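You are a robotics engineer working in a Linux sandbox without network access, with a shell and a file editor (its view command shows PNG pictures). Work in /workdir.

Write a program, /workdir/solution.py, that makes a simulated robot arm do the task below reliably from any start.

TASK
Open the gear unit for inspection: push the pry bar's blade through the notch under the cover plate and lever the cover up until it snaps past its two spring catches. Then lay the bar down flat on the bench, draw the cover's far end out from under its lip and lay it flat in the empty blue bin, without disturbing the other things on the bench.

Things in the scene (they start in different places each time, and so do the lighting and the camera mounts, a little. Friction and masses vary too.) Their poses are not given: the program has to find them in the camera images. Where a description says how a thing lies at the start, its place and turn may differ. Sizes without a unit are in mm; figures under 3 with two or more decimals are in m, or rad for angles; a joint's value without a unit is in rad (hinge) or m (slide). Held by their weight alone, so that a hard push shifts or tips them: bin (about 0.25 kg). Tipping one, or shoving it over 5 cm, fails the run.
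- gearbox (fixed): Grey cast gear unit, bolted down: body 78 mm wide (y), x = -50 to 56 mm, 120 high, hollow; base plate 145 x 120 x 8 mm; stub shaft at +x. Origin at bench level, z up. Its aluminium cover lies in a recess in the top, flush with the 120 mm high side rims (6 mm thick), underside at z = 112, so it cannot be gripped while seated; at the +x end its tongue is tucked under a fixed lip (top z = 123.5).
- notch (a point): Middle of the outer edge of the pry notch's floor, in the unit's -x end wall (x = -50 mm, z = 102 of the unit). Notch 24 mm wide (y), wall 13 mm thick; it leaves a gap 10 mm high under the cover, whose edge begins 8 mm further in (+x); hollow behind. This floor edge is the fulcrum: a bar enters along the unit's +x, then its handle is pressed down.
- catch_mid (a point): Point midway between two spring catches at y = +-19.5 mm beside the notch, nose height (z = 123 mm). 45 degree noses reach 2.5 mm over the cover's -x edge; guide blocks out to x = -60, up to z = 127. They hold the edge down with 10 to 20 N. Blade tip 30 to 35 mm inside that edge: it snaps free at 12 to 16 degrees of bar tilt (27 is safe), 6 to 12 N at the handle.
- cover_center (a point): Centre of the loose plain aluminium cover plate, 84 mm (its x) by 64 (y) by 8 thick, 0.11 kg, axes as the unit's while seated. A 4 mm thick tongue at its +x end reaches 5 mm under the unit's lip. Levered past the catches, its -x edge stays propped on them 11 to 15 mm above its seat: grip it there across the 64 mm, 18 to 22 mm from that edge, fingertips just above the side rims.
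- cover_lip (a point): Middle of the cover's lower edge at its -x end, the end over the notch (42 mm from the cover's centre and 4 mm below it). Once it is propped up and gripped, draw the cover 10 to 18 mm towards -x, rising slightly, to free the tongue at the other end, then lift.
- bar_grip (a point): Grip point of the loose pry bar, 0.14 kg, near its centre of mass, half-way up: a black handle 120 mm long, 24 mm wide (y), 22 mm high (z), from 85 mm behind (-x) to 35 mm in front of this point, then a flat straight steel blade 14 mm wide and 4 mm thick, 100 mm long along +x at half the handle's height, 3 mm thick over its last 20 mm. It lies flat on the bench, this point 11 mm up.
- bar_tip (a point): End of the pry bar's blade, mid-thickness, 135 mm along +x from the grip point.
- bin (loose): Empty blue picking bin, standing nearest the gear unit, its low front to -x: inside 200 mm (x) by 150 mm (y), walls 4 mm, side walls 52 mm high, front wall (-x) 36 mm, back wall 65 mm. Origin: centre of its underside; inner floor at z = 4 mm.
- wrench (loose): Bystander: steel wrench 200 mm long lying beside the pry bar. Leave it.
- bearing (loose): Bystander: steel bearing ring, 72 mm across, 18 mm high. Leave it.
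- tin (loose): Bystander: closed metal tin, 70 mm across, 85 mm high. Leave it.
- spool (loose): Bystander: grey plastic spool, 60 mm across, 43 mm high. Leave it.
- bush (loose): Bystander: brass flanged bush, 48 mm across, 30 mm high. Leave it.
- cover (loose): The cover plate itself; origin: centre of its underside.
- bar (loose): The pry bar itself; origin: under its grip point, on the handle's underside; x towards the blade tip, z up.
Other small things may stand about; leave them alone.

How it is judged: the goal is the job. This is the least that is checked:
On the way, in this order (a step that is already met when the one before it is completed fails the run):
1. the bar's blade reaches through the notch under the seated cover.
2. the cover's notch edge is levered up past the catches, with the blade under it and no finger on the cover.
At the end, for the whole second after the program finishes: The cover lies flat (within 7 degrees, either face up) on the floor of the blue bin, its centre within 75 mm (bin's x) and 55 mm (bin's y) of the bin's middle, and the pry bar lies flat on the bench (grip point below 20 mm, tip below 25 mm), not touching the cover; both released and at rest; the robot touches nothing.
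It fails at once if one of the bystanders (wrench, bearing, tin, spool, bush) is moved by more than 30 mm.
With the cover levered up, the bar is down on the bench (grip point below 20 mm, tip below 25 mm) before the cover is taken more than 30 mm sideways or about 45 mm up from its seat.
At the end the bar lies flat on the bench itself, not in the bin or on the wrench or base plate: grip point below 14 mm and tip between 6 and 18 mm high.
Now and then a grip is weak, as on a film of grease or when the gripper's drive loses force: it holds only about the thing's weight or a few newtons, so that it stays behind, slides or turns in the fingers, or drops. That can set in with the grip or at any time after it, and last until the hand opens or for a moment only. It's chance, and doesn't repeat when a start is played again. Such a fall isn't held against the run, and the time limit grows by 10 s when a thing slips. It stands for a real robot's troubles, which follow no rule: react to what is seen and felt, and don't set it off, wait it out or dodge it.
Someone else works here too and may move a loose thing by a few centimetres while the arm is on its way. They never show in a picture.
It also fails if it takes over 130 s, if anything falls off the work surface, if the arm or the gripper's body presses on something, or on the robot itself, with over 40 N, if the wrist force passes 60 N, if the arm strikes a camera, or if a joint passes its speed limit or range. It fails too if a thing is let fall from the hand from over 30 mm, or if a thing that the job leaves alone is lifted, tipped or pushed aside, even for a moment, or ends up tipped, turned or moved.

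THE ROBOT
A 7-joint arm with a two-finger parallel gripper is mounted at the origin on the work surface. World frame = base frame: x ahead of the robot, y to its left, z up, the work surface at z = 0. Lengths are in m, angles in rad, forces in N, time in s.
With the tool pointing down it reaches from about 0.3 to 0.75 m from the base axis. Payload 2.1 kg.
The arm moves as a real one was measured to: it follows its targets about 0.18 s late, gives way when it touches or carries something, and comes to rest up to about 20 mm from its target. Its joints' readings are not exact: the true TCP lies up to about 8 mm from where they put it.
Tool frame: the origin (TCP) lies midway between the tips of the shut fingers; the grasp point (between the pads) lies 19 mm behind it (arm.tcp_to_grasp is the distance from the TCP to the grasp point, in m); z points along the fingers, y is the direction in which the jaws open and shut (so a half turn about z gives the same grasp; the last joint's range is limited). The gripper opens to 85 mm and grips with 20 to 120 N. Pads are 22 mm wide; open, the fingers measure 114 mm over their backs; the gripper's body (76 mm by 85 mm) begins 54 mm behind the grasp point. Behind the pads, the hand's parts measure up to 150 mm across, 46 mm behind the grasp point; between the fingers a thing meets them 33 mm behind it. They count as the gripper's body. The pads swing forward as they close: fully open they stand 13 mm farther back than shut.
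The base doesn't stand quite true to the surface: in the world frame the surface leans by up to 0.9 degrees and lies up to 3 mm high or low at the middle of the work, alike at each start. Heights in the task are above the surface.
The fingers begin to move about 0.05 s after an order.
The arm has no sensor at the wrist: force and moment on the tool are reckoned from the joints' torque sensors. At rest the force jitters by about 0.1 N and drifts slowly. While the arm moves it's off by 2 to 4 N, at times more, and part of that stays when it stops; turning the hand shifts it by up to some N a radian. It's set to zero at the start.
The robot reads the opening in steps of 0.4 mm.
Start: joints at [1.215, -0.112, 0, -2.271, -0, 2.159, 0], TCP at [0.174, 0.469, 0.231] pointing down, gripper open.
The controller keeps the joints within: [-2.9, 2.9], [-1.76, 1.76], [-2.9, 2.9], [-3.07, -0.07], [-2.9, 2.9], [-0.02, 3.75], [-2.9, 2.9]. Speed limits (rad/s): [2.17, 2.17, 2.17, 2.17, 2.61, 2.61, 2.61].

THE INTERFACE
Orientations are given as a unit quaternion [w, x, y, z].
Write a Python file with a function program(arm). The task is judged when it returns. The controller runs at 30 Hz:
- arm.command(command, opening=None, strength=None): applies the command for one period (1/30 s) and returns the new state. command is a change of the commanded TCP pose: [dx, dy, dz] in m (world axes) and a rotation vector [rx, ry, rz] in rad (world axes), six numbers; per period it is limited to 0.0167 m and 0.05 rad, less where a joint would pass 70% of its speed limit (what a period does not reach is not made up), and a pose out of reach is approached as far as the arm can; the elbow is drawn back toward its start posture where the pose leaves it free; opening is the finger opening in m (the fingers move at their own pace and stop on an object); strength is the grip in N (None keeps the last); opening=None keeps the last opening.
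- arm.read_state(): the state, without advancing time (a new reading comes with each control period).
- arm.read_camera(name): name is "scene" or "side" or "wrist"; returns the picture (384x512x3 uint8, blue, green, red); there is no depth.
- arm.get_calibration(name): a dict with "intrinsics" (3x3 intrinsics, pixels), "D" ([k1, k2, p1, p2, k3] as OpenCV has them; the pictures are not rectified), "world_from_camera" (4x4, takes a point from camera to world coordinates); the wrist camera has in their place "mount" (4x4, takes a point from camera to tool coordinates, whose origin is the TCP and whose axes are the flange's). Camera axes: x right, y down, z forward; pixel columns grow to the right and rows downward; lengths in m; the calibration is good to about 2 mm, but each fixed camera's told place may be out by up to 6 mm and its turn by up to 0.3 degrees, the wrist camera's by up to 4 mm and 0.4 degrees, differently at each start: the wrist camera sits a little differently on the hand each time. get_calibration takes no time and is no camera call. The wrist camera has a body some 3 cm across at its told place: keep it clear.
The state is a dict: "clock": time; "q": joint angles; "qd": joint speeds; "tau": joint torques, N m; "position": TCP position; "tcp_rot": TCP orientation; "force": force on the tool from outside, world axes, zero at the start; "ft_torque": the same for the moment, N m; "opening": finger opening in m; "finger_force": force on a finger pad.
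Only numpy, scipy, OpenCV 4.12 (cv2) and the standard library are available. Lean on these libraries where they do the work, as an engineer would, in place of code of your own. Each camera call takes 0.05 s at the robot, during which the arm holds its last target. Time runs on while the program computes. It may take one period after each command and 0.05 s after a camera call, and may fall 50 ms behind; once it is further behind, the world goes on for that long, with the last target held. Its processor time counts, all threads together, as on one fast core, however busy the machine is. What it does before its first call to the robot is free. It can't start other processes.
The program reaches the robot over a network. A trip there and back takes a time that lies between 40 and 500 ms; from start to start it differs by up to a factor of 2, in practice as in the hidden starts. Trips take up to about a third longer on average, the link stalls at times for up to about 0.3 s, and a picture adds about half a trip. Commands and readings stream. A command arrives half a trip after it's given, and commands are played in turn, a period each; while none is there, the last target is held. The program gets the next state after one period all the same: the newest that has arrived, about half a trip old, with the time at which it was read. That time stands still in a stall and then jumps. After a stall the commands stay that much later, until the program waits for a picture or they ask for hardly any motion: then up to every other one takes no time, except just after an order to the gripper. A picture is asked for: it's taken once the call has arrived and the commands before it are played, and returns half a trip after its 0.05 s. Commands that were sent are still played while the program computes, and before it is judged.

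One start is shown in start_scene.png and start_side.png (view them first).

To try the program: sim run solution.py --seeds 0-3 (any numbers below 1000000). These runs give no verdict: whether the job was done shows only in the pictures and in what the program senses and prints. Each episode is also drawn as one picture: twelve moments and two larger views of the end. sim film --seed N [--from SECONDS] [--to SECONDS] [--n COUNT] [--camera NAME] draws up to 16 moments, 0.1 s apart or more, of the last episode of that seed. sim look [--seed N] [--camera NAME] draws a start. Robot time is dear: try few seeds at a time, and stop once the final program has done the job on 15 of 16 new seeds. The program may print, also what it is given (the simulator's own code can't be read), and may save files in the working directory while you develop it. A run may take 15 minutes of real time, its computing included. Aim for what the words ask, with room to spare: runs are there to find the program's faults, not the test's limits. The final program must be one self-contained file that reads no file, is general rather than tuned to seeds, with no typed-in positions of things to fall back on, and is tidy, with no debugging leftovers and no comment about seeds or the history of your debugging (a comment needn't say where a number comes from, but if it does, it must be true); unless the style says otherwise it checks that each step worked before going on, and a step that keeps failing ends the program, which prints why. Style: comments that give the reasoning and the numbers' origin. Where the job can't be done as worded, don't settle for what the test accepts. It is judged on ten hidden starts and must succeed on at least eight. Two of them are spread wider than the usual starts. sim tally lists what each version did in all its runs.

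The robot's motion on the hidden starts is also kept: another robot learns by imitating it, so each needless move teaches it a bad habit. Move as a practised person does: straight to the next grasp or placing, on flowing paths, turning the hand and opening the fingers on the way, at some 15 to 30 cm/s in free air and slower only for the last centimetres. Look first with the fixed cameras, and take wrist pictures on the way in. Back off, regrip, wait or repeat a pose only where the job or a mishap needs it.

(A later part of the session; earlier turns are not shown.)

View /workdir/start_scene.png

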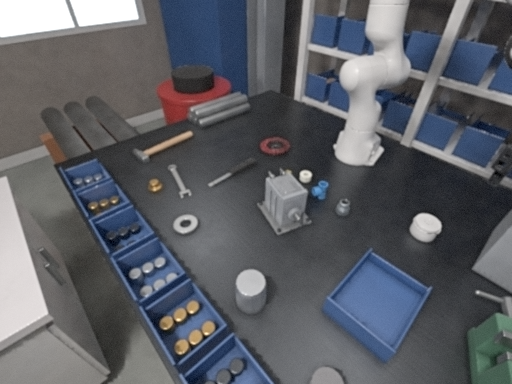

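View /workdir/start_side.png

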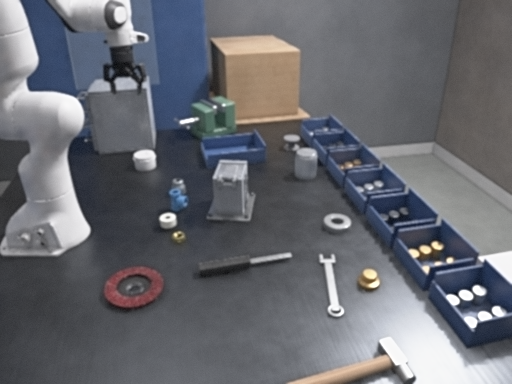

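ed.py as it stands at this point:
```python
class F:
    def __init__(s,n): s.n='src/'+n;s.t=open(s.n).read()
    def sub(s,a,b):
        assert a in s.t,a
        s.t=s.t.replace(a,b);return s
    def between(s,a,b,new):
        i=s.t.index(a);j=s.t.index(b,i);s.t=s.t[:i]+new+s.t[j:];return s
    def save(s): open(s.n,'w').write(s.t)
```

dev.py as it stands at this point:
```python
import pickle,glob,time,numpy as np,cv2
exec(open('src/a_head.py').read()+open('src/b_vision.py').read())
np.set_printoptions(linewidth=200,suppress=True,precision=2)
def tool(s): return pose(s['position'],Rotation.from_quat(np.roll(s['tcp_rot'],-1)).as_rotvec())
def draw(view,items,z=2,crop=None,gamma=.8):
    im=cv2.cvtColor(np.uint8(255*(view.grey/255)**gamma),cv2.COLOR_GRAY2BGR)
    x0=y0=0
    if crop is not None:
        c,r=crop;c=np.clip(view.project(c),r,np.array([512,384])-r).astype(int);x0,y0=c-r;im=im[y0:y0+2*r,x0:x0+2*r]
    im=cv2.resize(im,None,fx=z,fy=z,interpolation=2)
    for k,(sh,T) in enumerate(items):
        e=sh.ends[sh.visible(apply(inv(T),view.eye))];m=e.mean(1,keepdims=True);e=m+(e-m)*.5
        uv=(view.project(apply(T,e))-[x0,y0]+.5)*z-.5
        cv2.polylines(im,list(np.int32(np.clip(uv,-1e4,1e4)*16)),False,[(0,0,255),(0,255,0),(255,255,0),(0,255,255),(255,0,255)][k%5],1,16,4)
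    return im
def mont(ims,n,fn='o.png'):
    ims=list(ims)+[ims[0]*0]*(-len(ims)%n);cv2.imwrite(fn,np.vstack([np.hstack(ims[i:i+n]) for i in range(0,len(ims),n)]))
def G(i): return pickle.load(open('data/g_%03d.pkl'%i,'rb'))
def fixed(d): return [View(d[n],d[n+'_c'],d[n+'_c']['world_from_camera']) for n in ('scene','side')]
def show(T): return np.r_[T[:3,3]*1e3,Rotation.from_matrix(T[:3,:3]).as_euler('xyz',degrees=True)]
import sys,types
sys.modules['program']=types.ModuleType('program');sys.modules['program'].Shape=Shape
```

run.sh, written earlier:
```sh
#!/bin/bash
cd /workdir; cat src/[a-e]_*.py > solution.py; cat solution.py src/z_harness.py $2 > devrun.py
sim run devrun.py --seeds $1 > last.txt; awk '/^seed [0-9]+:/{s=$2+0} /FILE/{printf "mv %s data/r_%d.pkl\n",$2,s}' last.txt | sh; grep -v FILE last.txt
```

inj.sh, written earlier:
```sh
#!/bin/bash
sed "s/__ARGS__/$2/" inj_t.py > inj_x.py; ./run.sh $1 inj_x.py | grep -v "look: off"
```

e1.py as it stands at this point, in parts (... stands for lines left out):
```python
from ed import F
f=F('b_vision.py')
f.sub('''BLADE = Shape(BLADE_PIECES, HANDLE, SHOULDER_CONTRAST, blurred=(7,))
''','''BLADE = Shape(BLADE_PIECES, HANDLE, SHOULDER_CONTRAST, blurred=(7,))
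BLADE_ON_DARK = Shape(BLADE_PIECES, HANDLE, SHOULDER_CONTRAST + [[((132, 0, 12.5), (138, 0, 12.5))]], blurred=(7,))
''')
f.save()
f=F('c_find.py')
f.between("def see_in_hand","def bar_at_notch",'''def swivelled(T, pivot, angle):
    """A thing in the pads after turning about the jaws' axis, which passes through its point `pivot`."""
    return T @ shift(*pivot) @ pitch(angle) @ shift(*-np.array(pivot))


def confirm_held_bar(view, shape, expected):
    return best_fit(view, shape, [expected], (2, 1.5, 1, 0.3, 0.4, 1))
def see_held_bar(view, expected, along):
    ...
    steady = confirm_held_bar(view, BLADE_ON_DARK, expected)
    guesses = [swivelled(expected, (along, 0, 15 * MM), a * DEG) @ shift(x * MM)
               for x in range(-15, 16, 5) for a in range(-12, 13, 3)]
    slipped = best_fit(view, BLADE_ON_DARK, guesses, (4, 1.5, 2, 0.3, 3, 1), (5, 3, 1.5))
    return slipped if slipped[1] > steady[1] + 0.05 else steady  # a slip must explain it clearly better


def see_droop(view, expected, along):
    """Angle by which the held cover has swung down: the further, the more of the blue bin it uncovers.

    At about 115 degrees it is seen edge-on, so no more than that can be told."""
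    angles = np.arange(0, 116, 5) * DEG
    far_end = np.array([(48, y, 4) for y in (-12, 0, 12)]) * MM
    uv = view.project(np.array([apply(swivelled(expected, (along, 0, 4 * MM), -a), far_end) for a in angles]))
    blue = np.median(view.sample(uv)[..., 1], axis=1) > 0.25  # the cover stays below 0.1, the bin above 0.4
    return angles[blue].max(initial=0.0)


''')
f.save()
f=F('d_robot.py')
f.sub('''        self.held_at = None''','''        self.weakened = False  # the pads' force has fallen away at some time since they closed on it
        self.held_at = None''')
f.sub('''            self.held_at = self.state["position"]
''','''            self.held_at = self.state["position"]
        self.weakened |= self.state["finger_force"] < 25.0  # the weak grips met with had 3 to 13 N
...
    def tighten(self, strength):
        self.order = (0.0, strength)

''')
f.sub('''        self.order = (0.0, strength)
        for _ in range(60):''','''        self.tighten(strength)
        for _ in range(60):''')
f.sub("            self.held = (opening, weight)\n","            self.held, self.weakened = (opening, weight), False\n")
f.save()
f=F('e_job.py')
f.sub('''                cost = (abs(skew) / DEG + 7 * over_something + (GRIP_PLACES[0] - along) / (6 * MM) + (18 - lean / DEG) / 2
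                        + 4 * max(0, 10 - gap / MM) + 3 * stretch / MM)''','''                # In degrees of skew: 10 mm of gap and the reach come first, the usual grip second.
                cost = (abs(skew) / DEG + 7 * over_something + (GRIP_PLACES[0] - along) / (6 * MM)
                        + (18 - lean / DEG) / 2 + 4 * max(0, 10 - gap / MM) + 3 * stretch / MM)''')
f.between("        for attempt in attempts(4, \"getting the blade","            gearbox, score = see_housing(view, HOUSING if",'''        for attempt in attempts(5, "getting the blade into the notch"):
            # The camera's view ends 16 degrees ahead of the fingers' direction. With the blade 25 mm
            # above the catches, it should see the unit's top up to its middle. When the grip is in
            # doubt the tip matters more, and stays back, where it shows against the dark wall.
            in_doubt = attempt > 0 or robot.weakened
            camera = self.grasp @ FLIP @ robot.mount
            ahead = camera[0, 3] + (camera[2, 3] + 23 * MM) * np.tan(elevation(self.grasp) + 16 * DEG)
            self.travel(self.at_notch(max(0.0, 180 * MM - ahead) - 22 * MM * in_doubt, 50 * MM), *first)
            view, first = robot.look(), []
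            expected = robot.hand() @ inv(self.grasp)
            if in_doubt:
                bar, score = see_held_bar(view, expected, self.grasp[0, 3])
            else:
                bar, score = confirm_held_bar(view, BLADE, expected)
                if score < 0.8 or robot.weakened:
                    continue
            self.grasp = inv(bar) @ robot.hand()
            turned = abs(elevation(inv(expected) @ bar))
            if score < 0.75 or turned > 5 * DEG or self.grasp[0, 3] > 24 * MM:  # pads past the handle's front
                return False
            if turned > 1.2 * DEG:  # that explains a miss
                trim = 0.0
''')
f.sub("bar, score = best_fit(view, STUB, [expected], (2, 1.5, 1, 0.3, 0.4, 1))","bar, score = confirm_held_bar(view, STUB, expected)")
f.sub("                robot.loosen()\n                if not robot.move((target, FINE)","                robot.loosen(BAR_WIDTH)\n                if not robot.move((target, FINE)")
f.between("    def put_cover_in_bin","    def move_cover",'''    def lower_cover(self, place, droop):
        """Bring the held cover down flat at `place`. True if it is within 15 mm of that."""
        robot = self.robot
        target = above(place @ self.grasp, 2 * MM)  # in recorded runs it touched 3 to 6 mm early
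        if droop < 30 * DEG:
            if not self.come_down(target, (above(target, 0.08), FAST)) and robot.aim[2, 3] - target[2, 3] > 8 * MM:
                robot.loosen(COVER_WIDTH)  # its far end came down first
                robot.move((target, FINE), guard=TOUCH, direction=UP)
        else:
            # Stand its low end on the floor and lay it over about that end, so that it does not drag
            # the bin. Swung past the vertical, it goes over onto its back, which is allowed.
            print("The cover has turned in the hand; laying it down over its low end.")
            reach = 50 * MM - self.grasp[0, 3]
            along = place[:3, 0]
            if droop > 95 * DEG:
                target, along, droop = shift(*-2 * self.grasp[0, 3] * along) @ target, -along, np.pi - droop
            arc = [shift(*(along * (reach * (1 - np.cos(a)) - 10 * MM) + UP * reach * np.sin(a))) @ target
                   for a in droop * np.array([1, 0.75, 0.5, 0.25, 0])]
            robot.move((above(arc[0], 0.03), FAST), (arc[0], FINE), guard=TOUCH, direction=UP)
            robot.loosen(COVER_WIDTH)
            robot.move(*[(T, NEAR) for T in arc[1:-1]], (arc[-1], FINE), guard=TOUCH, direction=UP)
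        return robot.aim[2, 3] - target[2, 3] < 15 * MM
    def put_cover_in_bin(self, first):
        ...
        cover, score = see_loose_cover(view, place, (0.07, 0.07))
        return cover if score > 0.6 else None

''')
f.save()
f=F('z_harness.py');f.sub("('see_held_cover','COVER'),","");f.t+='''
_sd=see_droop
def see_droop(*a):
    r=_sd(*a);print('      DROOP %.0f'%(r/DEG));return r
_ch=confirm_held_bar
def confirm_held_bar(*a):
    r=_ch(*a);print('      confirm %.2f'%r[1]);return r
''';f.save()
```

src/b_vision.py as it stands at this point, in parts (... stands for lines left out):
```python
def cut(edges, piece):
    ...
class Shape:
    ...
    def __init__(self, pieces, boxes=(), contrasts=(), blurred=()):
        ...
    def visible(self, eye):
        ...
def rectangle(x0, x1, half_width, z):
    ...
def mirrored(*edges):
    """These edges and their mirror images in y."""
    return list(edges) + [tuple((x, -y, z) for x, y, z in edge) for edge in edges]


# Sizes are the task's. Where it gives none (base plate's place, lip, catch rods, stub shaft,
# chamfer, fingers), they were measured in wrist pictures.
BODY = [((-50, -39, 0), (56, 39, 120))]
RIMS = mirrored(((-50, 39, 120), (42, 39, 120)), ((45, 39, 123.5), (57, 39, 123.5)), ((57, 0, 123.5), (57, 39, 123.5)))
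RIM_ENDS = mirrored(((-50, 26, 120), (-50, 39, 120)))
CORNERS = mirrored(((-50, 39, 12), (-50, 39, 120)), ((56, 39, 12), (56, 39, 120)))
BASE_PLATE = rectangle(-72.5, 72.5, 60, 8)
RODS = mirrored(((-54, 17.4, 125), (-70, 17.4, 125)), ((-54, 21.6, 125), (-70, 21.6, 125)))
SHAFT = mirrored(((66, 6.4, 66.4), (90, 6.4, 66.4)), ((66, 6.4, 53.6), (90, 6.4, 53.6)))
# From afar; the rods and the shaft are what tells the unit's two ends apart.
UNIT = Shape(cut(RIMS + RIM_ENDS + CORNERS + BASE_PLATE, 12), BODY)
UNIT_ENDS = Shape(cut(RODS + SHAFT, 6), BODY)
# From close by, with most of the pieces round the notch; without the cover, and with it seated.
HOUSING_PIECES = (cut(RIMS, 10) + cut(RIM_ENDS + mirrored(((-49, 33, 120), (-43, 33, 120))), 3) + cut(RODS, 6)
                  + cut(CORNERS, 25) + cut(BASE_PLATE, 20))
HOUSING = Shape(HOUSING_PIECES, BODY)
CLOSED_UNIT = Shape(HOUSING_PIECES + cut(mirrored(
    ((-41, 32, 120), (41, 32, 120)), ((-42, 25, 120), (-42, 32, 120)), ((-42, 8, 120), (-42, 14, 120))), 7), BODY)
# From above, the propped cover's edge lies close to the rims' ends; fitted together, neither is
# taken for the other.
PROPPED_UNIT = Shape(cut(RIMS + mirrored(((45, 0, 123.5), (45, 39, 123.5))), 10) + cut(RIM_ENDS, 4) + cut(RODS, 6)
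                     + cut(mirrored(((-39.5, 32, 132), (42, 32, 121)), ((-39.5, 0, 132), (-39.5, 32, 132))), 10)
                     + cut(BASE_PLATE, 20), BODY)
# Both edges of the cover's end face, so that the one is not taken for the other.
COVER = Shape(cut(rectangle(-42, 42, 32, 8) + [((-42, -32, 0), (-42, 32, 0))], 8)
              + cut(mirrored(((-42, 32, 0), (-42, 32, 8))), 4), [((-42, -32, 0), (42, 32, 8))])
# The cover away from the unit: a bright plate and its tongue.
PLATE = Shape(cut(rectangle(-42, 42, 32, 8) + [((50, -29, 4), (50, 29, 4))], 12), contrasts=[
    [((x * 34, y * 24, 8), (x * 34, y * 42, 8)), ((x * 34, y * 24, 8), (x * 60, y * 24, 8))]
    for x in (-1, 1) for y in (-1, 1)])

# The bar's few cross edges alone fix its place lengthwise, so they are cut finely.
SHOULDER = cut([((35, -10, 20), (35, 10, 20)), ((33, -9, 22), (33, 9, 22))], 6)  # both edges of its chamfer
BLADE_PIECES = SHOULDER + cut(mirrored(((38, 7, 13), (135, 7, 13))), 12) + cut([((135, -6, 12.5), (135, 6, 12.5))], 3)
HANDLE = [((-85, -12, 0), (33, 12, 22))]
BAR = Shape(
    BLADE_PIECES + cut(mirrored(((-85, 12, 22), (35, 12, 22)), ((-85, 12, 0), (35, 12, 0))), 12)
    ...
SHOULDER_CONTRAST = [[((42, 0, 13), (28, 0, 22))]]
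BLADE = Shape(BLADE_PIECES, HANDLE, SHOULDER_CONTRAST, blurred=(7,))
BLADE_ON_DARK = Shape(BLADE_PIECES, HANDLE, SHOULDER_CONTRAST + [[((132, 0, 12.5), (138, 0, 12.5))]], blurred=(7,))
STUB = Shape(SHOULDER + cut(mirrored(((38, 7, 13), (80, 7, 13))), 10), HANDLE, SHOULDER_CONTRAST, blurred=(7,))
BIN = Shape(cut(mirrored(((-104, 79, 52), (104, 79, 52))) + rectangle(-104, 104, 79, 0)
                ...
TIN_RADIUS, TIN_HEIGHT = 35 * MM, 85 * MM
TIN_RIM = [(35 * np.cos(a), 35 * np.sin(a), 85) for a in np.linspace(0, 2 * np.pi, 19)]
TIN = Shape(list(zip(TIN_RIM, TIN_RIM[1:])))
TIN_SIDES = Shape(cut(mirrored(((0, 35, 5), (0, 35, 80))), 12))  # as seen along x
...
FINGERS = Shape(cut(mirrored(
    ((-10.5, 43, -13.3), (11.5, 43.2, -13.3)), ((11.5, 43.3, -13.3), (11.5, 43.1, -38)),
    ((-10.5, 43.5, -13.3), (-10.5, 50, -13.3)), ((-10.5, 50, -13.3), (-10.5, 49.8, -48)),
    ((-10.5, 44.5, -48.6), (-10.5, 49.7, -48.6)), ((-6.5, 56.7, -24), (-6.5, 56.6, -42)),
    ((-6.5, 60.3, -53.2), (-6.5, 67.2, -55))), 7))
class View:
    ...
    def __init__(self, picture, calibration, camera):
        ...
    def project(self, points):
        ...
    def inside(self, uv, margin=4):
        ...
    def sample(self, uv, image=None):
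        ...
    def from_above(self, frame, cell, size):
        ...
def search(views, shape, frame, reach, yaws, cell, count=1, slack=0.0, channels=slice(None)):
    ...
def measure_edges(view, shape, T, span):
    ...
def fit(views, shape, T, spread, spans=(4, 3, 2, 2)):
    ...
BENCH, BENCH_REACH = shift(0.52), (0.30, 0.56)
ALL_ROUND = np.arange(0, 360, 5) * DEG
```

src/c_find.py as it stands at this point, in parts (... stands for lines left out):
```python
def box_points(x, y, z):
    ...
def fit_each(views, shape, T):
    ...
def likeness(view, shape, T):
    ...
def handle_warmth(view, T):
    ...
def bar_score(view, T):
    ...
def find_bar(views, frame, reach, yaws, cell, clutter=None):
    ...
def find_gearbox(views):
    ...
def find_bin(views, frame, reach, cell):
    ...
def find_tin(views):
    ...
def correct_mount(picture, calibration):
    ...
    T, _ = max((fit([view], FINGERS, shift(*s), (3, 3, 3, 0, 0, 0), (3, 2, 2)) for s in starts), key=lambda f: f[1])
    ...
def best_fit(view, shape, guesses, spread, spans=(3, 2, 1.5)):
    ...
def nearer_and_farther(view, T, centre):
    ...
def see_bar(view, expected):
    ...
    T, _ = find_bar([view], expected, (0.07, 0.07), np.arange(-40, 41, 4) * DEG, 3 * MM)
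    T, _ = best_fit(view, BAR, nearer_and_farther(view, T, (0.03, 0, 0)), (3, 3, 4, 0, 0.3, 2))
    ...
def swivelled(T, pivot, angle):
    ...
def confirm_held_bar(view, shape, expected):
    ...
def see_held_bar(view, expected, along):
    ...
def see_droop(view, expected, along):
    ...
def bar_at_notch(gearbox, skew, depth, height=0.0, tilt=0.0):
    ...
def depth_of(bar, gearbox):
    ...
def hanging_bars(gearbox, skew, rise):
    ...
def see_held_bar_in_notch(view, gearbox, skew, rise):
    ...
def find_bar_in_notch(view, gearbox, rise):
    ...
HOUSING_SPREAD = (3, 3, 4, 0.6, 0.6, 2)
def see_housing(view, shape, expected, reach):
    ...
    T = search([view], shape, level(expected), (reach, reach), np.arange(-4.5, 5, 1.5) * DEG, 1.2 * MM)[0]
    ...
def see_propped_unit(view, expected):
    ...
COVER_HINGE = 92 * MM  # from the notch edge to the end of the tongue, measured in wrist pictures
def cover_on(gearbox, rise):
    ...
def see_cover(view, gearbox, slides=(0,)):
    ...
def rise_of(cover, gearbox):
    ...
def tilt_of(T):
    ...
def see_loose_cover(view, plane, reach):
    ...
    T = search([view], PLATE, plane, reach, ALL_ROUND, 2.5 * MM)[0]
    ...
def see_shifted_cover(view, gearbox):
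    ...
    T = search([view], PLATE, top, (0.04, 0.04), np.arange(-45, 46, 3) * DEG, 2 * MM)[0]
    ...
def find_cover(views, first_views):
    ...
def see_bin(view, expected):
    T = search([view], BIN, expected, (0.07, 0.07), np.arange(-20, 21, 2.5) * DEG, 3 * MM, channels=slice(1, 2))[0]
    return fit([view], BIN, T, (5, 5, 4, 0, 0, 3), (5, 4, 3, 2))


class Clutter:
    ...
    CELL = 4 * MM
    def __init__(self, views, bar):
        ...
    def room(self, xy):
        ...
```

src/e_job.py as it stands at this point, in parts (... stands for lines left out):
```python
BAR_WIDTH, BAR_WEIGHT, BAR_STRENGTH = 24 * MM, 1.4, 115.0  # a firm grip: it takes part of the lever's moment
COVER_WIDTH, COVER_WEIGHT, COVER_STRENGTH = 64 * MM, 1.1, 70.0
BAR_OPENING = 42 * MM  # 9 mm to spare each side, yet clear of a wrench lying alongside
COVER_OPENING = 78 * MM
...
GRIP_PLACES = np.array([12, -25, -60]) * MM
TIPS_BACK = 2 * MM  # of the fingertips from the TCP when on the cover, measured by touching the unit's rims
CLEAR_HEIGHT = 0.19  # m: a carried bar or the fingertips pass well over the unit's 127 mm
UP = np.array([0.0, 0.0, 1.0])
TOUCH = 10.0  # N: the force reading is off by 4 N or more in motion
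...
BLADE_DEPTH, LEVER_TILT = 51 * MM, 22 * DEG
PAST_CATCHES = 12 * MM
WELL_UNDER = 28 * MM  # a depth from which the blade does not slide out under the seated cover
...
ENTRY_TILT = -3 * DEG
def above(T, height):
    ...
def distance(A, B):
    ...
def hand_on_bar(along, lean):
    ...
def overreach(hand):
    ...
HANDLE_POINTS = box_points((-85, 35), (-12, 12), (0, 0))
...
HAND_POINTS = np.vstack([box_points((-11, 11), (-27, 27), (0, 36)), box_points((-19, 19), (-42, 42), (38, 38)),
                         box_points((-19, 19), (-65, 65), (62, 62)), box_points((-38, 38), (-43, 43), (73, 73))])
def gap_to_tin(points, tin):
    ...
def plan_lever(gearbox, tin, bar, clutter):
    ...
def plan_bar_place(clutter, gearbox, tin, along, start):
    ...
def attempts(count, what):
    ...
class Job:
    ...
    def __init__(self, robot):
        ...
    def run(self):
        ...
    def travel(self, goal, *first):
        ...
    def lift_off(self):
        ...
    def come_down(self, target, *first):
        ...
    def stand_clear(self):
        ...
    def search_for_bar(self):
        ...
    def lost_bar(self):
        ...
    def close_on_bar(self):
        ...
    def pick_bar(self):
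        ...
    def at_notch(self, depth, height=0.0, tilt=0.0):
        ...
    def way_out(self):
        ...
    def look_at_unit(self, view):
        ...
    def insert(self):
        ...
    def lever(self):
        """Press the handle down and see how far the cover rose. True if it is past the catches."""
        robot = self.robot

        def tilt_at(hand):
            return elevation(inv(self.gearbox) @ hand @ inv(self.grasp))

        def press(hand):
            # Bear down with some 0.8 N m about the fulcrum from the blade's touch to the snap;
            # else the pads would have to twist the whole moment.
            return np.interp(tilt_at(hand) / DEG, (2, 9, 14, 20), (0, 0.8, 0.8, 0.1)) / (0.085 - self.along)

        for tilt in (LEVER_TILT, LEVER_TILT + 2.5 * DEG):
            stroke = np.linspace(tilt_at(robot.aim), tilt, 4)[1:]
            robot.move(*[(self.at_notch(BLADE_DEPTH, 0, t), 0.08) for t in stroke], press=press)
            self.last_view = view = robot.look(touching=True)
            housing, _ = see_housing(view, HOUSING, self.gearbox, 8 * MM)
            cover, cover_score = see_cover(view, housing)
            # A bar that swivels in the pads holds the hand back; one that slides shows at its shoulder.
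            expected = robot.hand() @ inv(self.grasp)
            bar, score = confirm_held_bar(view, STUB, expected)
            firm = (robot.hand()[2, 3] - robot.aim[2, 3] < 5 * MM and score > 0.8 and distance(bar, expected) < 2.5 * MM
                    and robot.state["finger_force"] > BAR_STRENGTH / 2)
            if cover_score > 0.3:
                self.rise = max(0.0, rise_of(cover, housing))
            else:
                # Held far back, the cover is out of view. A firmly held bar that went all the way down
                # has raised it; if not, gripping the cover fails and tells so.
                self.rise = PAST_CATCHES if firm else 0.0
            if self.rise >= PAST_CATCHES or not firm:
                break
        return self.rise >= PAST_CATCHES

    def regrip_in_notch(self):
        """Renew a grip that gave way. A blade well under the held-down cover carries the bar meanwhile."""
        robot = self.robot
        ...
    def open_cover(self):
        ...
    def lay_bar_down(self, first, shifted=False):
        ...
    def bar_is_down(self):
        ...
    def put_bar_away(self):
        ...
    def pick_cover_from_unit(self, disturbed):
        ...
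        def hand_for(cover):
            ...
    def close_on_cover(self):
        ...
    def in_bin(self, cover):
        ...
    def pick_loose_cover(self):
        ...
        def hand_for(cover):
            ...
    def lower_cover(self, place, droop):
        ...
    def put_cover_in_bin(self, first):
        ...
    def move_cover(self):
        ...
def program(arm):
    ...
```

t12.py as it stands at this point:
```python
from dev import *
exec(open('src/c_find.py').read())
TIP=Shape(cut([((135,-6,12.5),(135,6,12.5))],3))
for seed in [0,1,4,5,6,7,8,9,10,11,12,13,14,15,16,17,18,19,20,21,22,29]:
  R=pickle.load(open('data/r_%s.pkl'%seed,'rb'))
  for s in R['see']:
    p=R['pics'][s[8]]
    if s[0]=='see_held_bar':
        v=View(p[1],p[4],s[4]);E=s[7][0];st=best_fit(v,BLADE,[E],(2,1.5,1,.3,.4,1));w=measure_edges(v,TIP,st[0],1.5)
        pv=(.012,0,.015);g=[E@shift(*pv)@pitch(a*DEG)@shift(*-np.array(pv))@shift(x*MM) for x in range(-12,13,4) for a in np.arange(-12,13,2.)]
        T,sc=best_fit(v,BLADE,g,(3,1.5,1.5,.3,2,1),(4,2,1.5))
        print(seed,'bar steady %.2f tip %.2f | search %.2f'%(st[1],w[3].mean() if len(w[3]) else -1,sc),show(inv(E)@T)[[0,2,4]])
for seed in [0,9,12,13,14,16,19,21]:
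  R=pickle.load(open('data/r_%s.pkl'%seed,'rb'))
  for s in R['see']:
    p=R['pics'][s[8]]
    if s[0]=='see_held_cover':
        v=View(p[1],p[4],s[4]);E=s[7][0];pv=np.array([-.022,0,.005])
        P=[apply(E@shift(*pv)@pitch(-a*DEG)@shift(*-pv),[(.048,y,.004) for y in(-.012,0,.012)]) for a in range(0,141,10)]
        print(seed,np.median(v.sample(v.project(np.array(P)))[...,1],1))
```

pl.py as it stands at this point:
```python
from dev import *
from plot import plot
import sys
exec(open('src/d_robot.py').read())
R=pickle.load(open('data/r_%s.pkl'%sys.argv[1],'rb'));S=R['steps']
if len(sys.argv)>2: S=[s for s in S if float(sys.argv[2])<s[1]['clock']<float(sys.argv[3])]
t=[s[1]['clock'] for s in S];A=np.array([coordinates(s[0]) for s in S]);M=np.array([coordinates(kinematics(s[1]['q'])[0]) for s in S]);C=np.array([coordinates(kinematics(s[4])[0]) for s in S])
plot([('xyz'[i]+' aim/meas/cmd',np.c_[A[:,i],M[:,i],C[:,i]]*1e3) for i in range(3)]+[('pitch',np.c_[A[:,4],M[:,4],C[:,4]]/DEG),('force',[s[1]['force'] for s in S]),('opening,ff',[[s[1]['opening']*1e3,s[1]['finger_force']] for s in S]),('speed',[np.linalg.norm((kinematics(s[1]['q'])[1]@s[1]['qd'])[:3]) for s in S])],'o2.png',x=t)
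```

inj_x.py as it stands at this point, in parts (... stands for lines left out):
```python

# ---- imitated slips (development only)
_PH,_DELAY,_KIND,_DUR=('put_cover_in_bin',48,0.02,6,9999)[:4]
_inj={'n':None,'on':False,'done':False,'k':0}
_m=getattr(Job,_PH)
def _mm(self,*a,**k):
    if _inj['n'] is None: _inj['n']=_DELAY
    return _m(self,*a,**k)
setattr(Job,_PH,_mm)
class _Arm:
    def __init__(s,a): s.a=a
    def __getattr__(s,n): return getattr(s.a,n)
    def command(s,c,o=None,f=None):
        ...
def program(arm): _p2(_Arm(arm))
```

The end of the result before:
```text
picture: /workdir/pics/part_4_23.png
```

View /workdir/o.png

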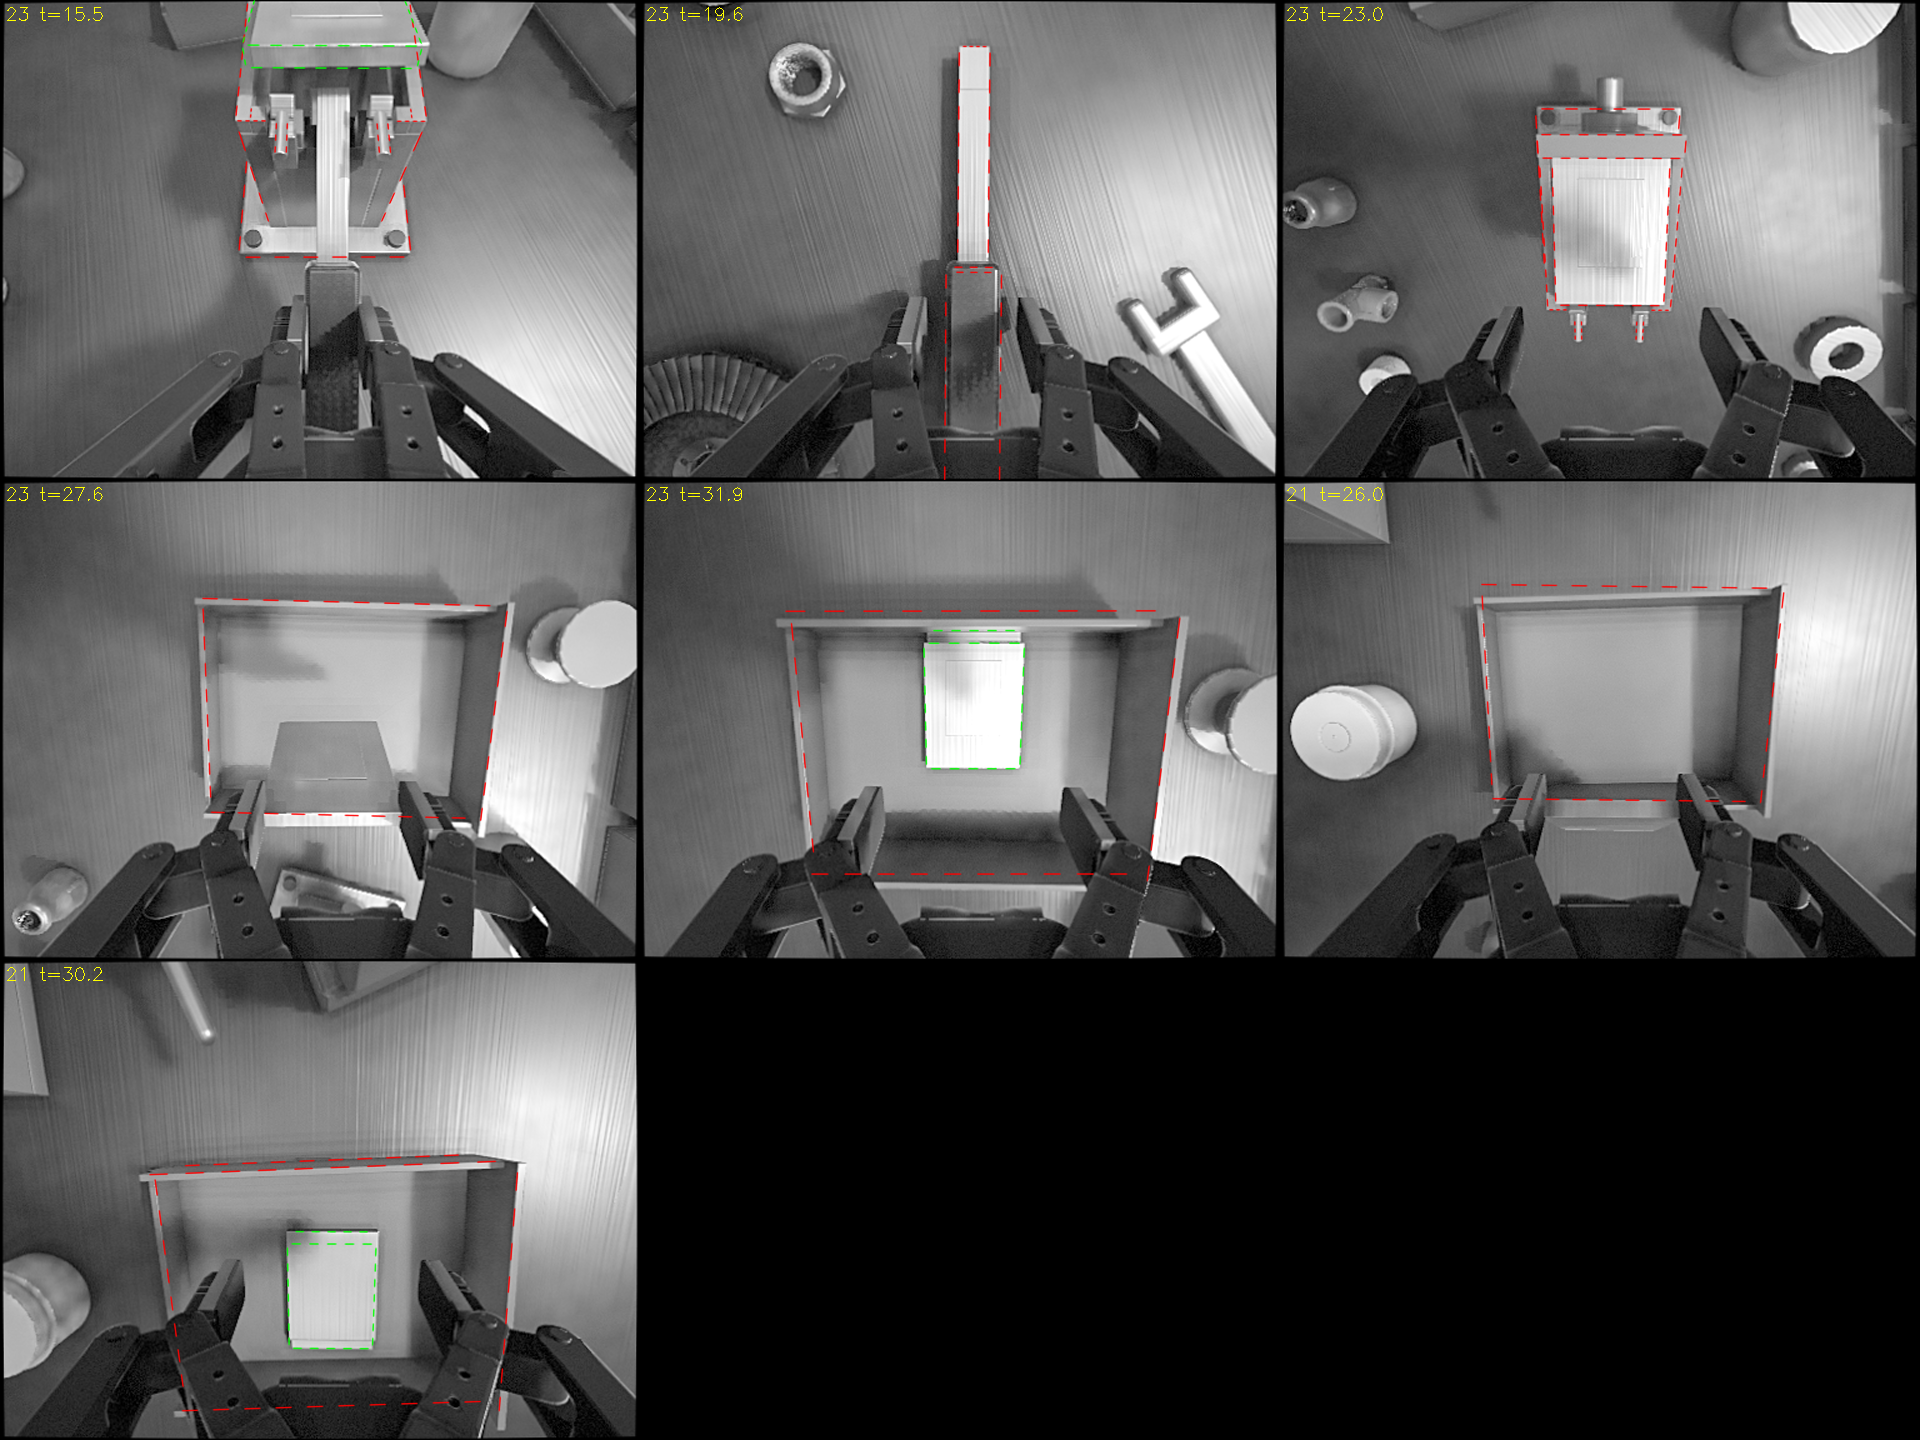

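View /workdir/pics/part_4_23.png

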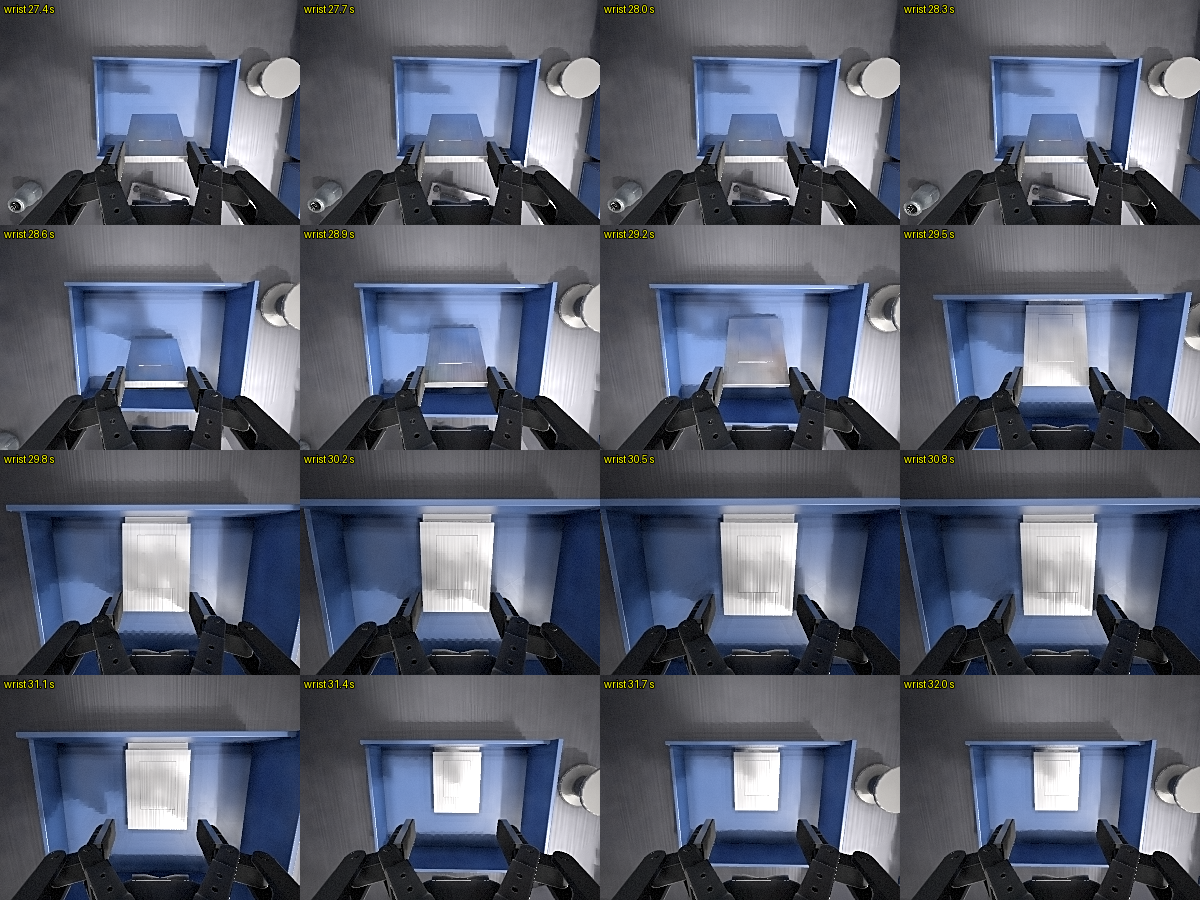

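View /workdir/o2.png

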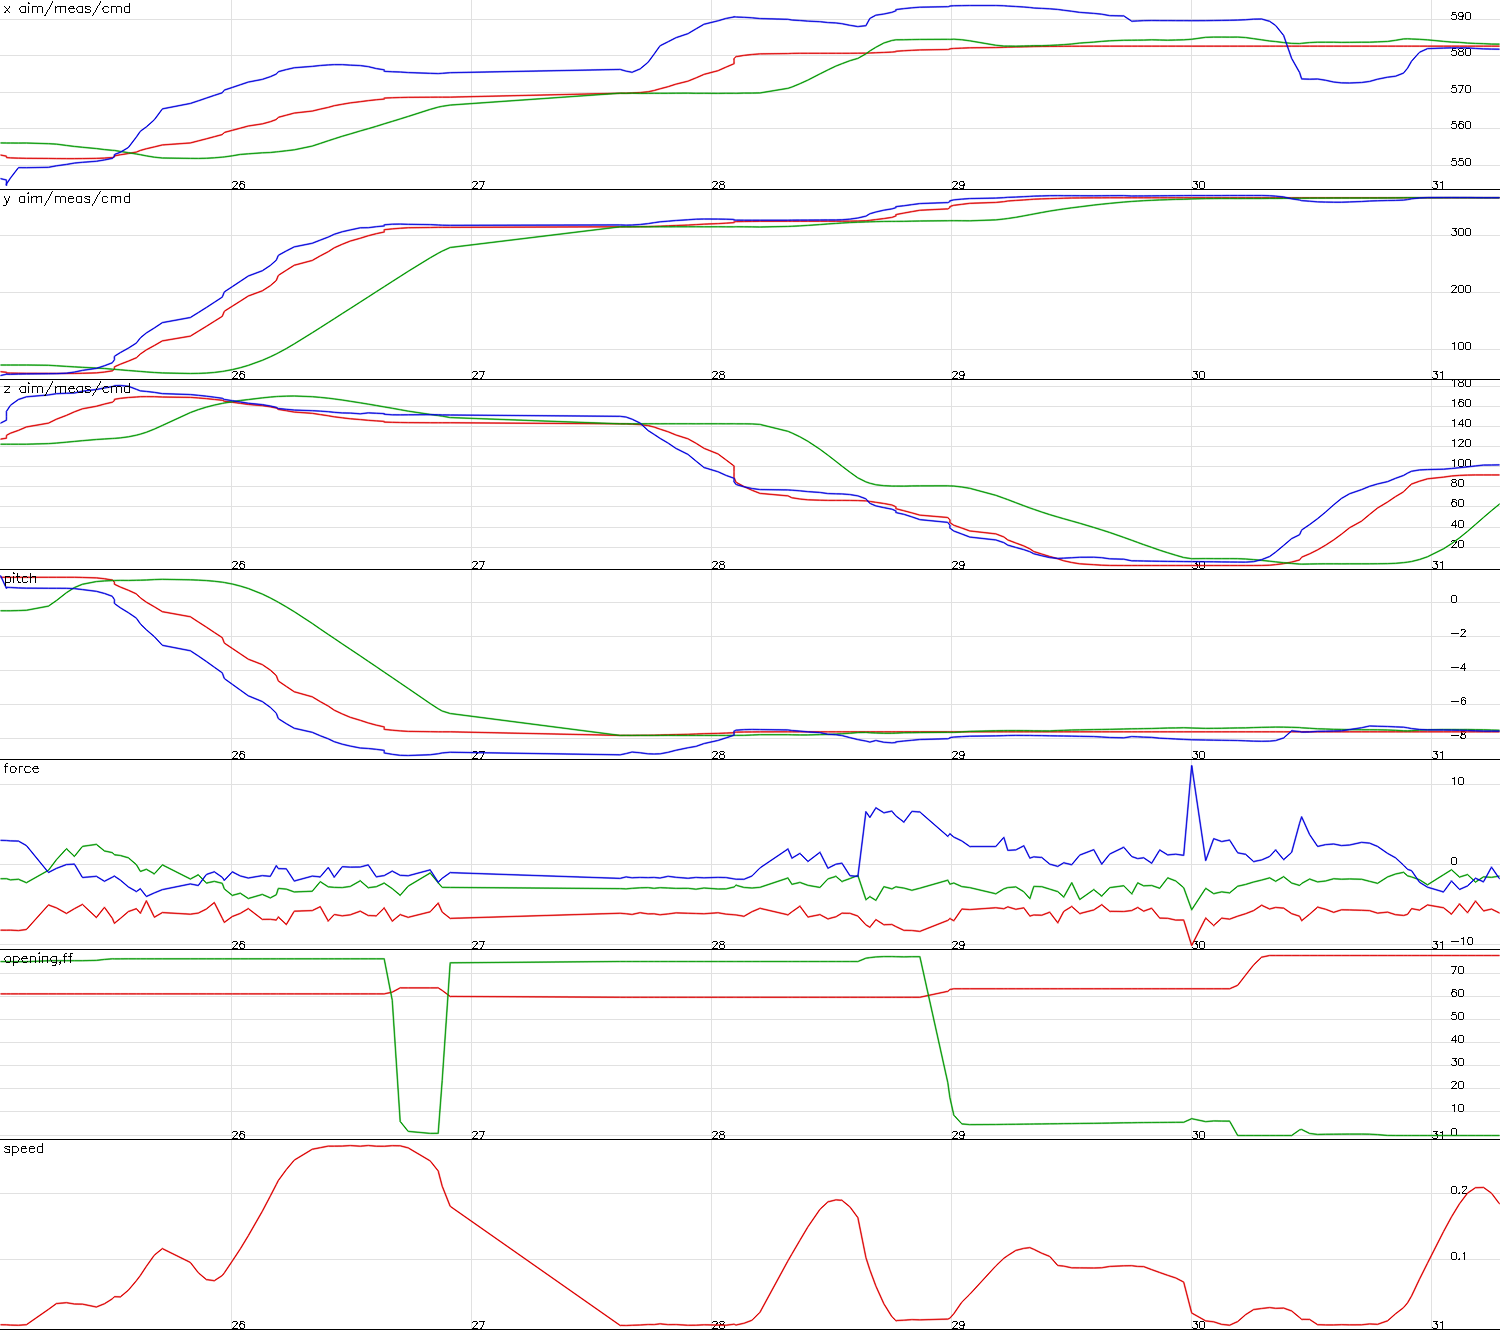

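```bash
cd /workdir; cp data/r_23.pkl data/r_1023.pkl; cp data/r_21.pkl data/r_1021.pkl; cat > e1.py <<'E'
from ed import F
f=F('b_vision.py')
f.sub("# The cover away from the unit","""# What sticks out past the pads of a held cover.
FAR_HALF = Shape(cut(mirrored(((-2, 32, 8), (42, 32, 8)), ((42, 0, 8), (42, 32, 8))), 8))
# The cover away from the unit""")
f.save()
f=F('c_find.py')
f.between("def see_droop","def bar_at_notch",'''def see_droop(view, expected, along):
    """Angle by which the held cover has swung down about the pads.

    Near 115 degrees the camera has it edge-on, and past that it is hidden."""
    spread, spans = (4, 1.5, 3, 0.3, 2, 1), (6, 3, 1.5)
    if best_fit(view, FAR_HALF, [expected], spread, spans)[1] > 0.6:
        return 0.0
    fits = [(best_fit(view, FAR_HALF, [swivelled(expected, (along, 0, 4 * MM), -a) @ shift(x * MM) for x in (0, 6, 12)],
                      spread, spans)[1], a) for a in np.arange(0, 101, 5) * DEG]
    score, angle = max(fits)
    return angle if score > 0.5 else 115 * DEG


''')
f.sub('''    return fit([view], BIN, T, (5, 5, 4, 0, 0, 3), (5, 4, 3, 2))
''','''    # A wall's top, its foot and its shadow lie side by side, so start from several places.
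    guesses = [T @ shift(x * MM, y * MM) for x, y in ((0, 0), (6, 0), (-6, 0), (0, 6), (0, -6))]
    return best_fit(view, BIN, guesses, (5, 5, 4, 0, 0, 3), (5, 3, 2))
''')
f.save()
f=F('e_job.py')
f.between("            # Stand its low end on the floor","            robot.loosen(COVER_WIDTH)\n            robot.move(*[(T, NEAR)",'''            # Stand its low end on the floor and lay it over about that end, so that it does not drag
            # the bin. Swung past the vertical, it goes over onto its back, which is allowed. The hand
            # ends near the bin's middle, where the cover has room whichever way it goes.
            print("The cover has turned in the hand; laying it down over its low end.")
            reach = 50 * MM - self.grasp[0, 3]
            middle = shift(*-self.grasp[0, 3] * place[:3, 0]) @ target
            side, slope = (1, droop) if droop < 95 * DEG else (-1, np.pi - droop)
            arc = []
            for share in np.linspace(1, 0, 5):
                ahead = reach * (1 - np.cos(share * slope)) - (8 + 20 * share) * MM
                arc.append(shift(*(side * ahead * place[:3, 0] + reach * np.sin(share * slope) * UP)) @ middle)
            robot.move((above(arc[0], 0.04), NEAR), (above(arc[0], 5 * MM), FINE), guard=TOUCH, direction=UP)
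''')
f.between("            # A bar that swivels in the pads holds","        return self.rise >= PAST_CATCHES",'''            if cover_score > 0.3:
                self.rise = max(0.0, rise_of(cover, housing))
            else:
                # Held far back, the cover is out of view. A firmly held bar that went all the way down
                # has raised it; if not, gripping the cover fails and tells so. A bar that swivels in
                # the pads holds the hand back, and one that slides shows at its shoulder.
                expected = robot.hand() @ inv(self.grasp)
                bar, score = confirm_held_bar(view, STUB, expected)
                held_back = robot.hand()[2, 3] - robot.aim[2, 3] > 5 * MM
                self.rise = PAST_CATCHES if score > 0.8 and distance(bar, expected) < 2.5 * MM and not held_back else 0.0
            if self.rise >= PAST_CATCHES or robot.weakened:
                break
''')
f.save()
E
python3 e1.py; cat > t12.py <<'E'
from dev import *
exec(open('src/c_find.py').read()+open('src/d_robot.py').read())
for seed in [0,1,4,5,6,7,8,10,11,12,13,14,16,17,18,19,20,22,29,1021,1023]:
  R=pickle.load(open('data/r_%s.pkl'%seed,'rb'))
  s=[s for s in R['see'] if s[0]=='see_bin'][0];p=R['pics'][s[8]];v=View(p[1],p[4],s[4])
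  h=[x for x in R['see'] if x[0]=='see_held_cover']
  E=h[0][7][0] if h else kinematics(p[3]['q'])[0]@inv(shift(-.022,0,-.0005)@pitch(7.5*DEG))
  sp=(4,1.5,3,.3,2,1),(6,3,1.5)
  f=[best_fit(v,FAR_HALF,[swivelled(E,(-.022,0,.004),-a*DEG)@shift(x*MM) for x in (0,6,12)],*sp)[1] for a in range(0,101,5)]
  t=time.time();d=see_droop(v,E,-.022);t=time.time()-t
  print(seed,'%.2f'%best_fit(v,FAR_HALF,[E],*sp)[1],round(d/DEG),'%.2f'%t,'bin %.2f->%.2f'%(s[6],see_bin(v,s[7][0])[1]),(np.array(f)*100).astype(int))
E
python3 t12.py
```

```text
0 0.67 0 0.00 bin 0.63->0.62 [77 69 56 49 44 34 28 34 30 34 36 36 20 19 17 15 14 14 13 11  9]
1 0.78 0 0.00 bin 0.62->0.70 [77 64 42 46 44 45 44 46 36 38 38 36 12 14 14 14 14 15 18 20 21]
4 0.70 0 0.00 bin 0.64->0.64 [70 53 37 39 38 33 33 31 29 30 27 23 10 13 13 12 13 13 11 13 13]
5 0.77 0 0.00 bin 0.65->0.65 [76 65 44 42 37 32 42 42 21 23 21  8  8  8  8  8  9  8  9  9 10]
6 0.79 0 0.00 bin 0.65->0.64 [78 62 49 40 40 39 42 40 37 36 37 34 11 11 10 12 12 14 13 12 10]
7 0.79 0 0.00 bin 0.68->0.68 [79 60 52 41 45 46 46 46 34 34 37 11 12 12 11 10 10  9  9  9 10]
8 0.47 0 0.09 bin 0.64->0.64 [71 64 45 38 34 32 31 27 29 33 32 13 16 16 15 16 18 20 19 18 18]
10 0.85 0 0.00 bin 0.67->0.67 [84 73 54 44 46 53 54 53 51 31 32 32 18 20 16 13 14 14 13 12 13]
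11 0.47 0 0.09 bin 0.65->0.74 [75 66 59 46 48 44 43 39 38 32 15 17 19 19 19 17 17 20 19 19 22]
12 0.53 0 0.09 bin 0.64->0.64 [75 68 46 35 33 37 36 31 32 32 31  9 10 10  9 10 10 11 13 12 11]
13 0.13 115 0.09 bin 0.70->0.67 [22 21 20 20 19 22 14 11 12 10  7  7  7  8  8  9 12 12 12 17 12]
14 0.78 0 0.00 bin 0.65->0.65 [78 63 46 46 52 53 50 50 40 41 36 36 19 18 14 16 16 20 21 25 22]
16 0.21 115 0.09 bin 0.43->0.65 [25 26 25 24 25 24 26 26 26 15 12  7  7  7  9 16 19 19 35 39 24]
17 0.77 0 0.00 bin 0.57->0.67 [77 66 45 45 49 36 38 41 27 31 32 35 14 13 13 14 13 11 12 11 12]
18 0.82 0 0.00 bin 0.63->0.64 [81 68 50 51 47 46 49 49 40 43 42 42 20 20 18 21 20 20 19 18 20]
19 0.76 0 0.00 bin 0.62->0.63 [75 68 55 40 39 40 41 40 36 32 32 34 34 11 12 13 12 10  9 10 10]
20 0.49 0 0.10 bin 0.61->0.62 [69 60 37 38 33 35 35 36 33 35 35 12 12 11 11 12 13 12 11 15 17]
22 0.52 0 0.10 bin 0.67->0.52 [84 66 49 46 42 45 44 44 22 24 27 13 11 11  9  9 10 10 10  9  8]
29 0.53 0 0.09 bin 0.62->0.63 [82 74 43 46 42 43 44 41 26 25 25 21  5  5  5  7  6  6  7  9 10]
1021 0.10 115 0.09 bin 0.43->0.53 [22 15  8 11  8  7  4  6  6  5  6  6  6  6  7  8  8 10 10 13 16]
1023 0.07 75 0.09 bin 0.69->0.70 [16 16 15 12 12 10  7  8 14 14 13 13 11 48 62 68 65 31 24 20 11]
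```

```bash
cd /workdir; cat > e1.py <<'E'
from ed import F
f=F('c_find.py')
f.between("    spread, spans = (4, 1.5, 3, 0.3, 2, 1), (6, 3, 1.5)","def bar_at_notch",'''    def score(angle):
        T = swivelled(expected, (along, 0, 4 * MM), -angle)
        return best_fit(view, FAR_HALF, [T @ shift(x * MM) for x in (0, 6, 12)], (4, 1.5, 3, 0.3, 2, 1), (6, 3, 1.5))[1]

    if score(0.0) > 0.6:
        return 0.0
    best, angle = max((score(a), a) for a in np.arange(0, 101, 5) * DEG)
    return angle if best > 0.5 else 115 * DEG


''')
f.sub('''past that it is hidden."""
    def score''','''past that it is hidden."""

    def score''')
f.sub("(5, 5, 4, 0, 0, 3), (5, 3, 2))","(5, 5, 4, 0, 0, 3), (5, 4, 3, 2))")
f.save()
f=F('e_job.py')
f.sub('''                held_back = robot.hand()[2, 3] - robot.aim[2, 3] > 5 * MM
                self.rise = PAST_CATCHES if score > 0.8 and distance(bar, expected) < 2.5 * MM and not held_back else 0.0
''','''                slid = score < 0.8 or distance(bar, expected) > 2.5 * MM
                held_back = robot.hand()[2, 3] - robot.aim[2, 3] > 5 * MM
                self.rise = 0.0 if slid or held_back else PAST_CATCHES
''')
f.save()
E
python3 e1.py; ./inj.sh 23 "'put_cover_in_bin',48,0.02,6" | tail -12; ./run.sh 24 inj_y.py | grep -v "look: off"; awk 'length>120{print FILENAME": "FNR": "length}' solution.py
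```

```text
     19.3 see_bar [349.8, -225.5, -3.8, 0.0, -0.0, 74.1] rel [-0.4, -2.9, 0.2, 0.0, -0.0, 1.0] s=1.21 63ms
     22.7 see_propped_unit [564.1, 93.2, 2.2, -0.5, -0.1, 72.9] rel [-2.1, -1.9, 1.6, -0.3, -0.2, -0.1] s=0.62 42ms
          RISE 12.0
    INJECT 0.02 25.9 [554.1, 96.8, 170.0, -0.2, 0.1, 75.5]
     27.3 see_bin [578.6, 335.7, 2.1, -0.0, 0.0, -2.7] rel [9.2, -0.9, 2.1, -0.0, -0.0, -1.2] s=0.75 23ms
          DROOP 70
    The cover has turned in the hand; laying it down over its low end.
     32.1 see_bin [578.0, 336.4, 2.9, -0.0, 0.0, -2.8] rel [-0.6, 0.7, 0.8, -0.0, -0.0, -0.1] s=0.71 15ms
     32.1 see_loose_cover [582.1, 353.8, 7.9, -0.0, 0.1, 87.1] rel [18.2, -2.7, 1.8, -0.0, 0.1, -0.2] s=1.11 27ms
    Done: the cover is in the bin and the bar on the bench.
seed 23 drawn, picture: /workdir/pics/film_88_23.png
1 run
seed 24: ran (39.78 s, 1.34 s of it while the program computed)
  peaks (forces smoothed over 0.04 s; joint_speed as a share of its limit): {'wrist_N': 26.04, 'joint_speed': 0.68}; upsets: ['bar was moved 35 mm at 4.9 s']
  printed:
      1.2 find_bar [659.0, -211.3, -0.0, 0.0, -0.0, 168.5] rel  s=1.00 559ms
    plan along 12 lean 18 skew 0 gap 244
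      6.3 see_bar [626.5, -236.0, -9.0, 0.0, -0.0, 168.0] rel [27.0, 30.7, -9.0, 0.0, -0.0, -0.5] s=1.22 85ms
          confirm 0.84
     12.6 see_held_bar [472.1, -38.0, 149.4, -0.1, 6.3, 90.2] rel [-3.1, 0.2, 2.3, 0.0, 6.1, 0.2] s=1.21 111ms
    The bar has shifted in the hand; setting it down for a new grip.
     15.5 see_bar [478.6, -123.2, 0.2, -0.0, -0.0, 60.1] rel [-1.6, -8.4, 9.2, -0.0, -0.0, 0.1] s=1.20 66ms
     17.0 see_bar [478.1, -123.9, 3.0, -0.0, -0.0, 60.0] rel [-0.9, 0.1, 2.8, -0.0, -0.0, -0.0] s=1.27 63ms
          confirm 0.98
     20.9 see_housing [477.9, 157.7, 0.4, -0.4, -0.0, 89.6] rel [-7.6, -3.9, 0.4, -0.4, -0.0, -0.3] s=0.63 27ms
     24.6 see_housing [476.5, 160.4, 1.8, -0.3, -0.2, 89.7] rel [2.7, 1.5, 1.4, 0.1, -0.2, 0.1] s=0.62 19ms
     24.6 see_cover [476.5, 160.8, 123.4, -0.3, 10.8, 90.2] rel [1.0, -0.6, 121.7, 0.0, 11.1, 0.5] s=0.48 19ms
          RISE 17.7
          lever True
     27.9 see_bar [570.7, -80.6, -2.8, 0.0, -0.0, 89.5] rel [1.8, -4.9, 6.2, 0.0, -0.0, -0.2] s=1.14 67ms
     30.7 see_propped_unit [478.8, 157.7, 2.0, -0.1, -0.5, 89.5] rel [0.1, -0.9, 1.6, 0.3, -0.4, -0.2] s=0.64 39ms
          RISE 12.0
     35.1 see_bin [458.8, 454.6, 2.3, 0.0, 0.0, -1.8] rel [9.0, -6.9, 2.3, 0.0, -0.0, -0.9] s=0.68 16ms
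          DROOP 0
     38.3 see_bin [457.3, 456.3, 2.8, 0.0, 0.0, -1.7] rel [-1.5, 1.7, 0.5, 0.0, -0.0, 0.1] s=0.69 19ms
     38.3 see_loose_cover [460.7, 458.8, 8.5, -0.0, 0.1, 88.4] rel [4.2, -1.8, 2.2, -0.0, 0.1, 0.2] s=1.16 27ms
    Done: the cover is in the bin and the bar on the bench.
seed 24 drawn, picture: /workdir/pics/film_89_24.png
1 run
```

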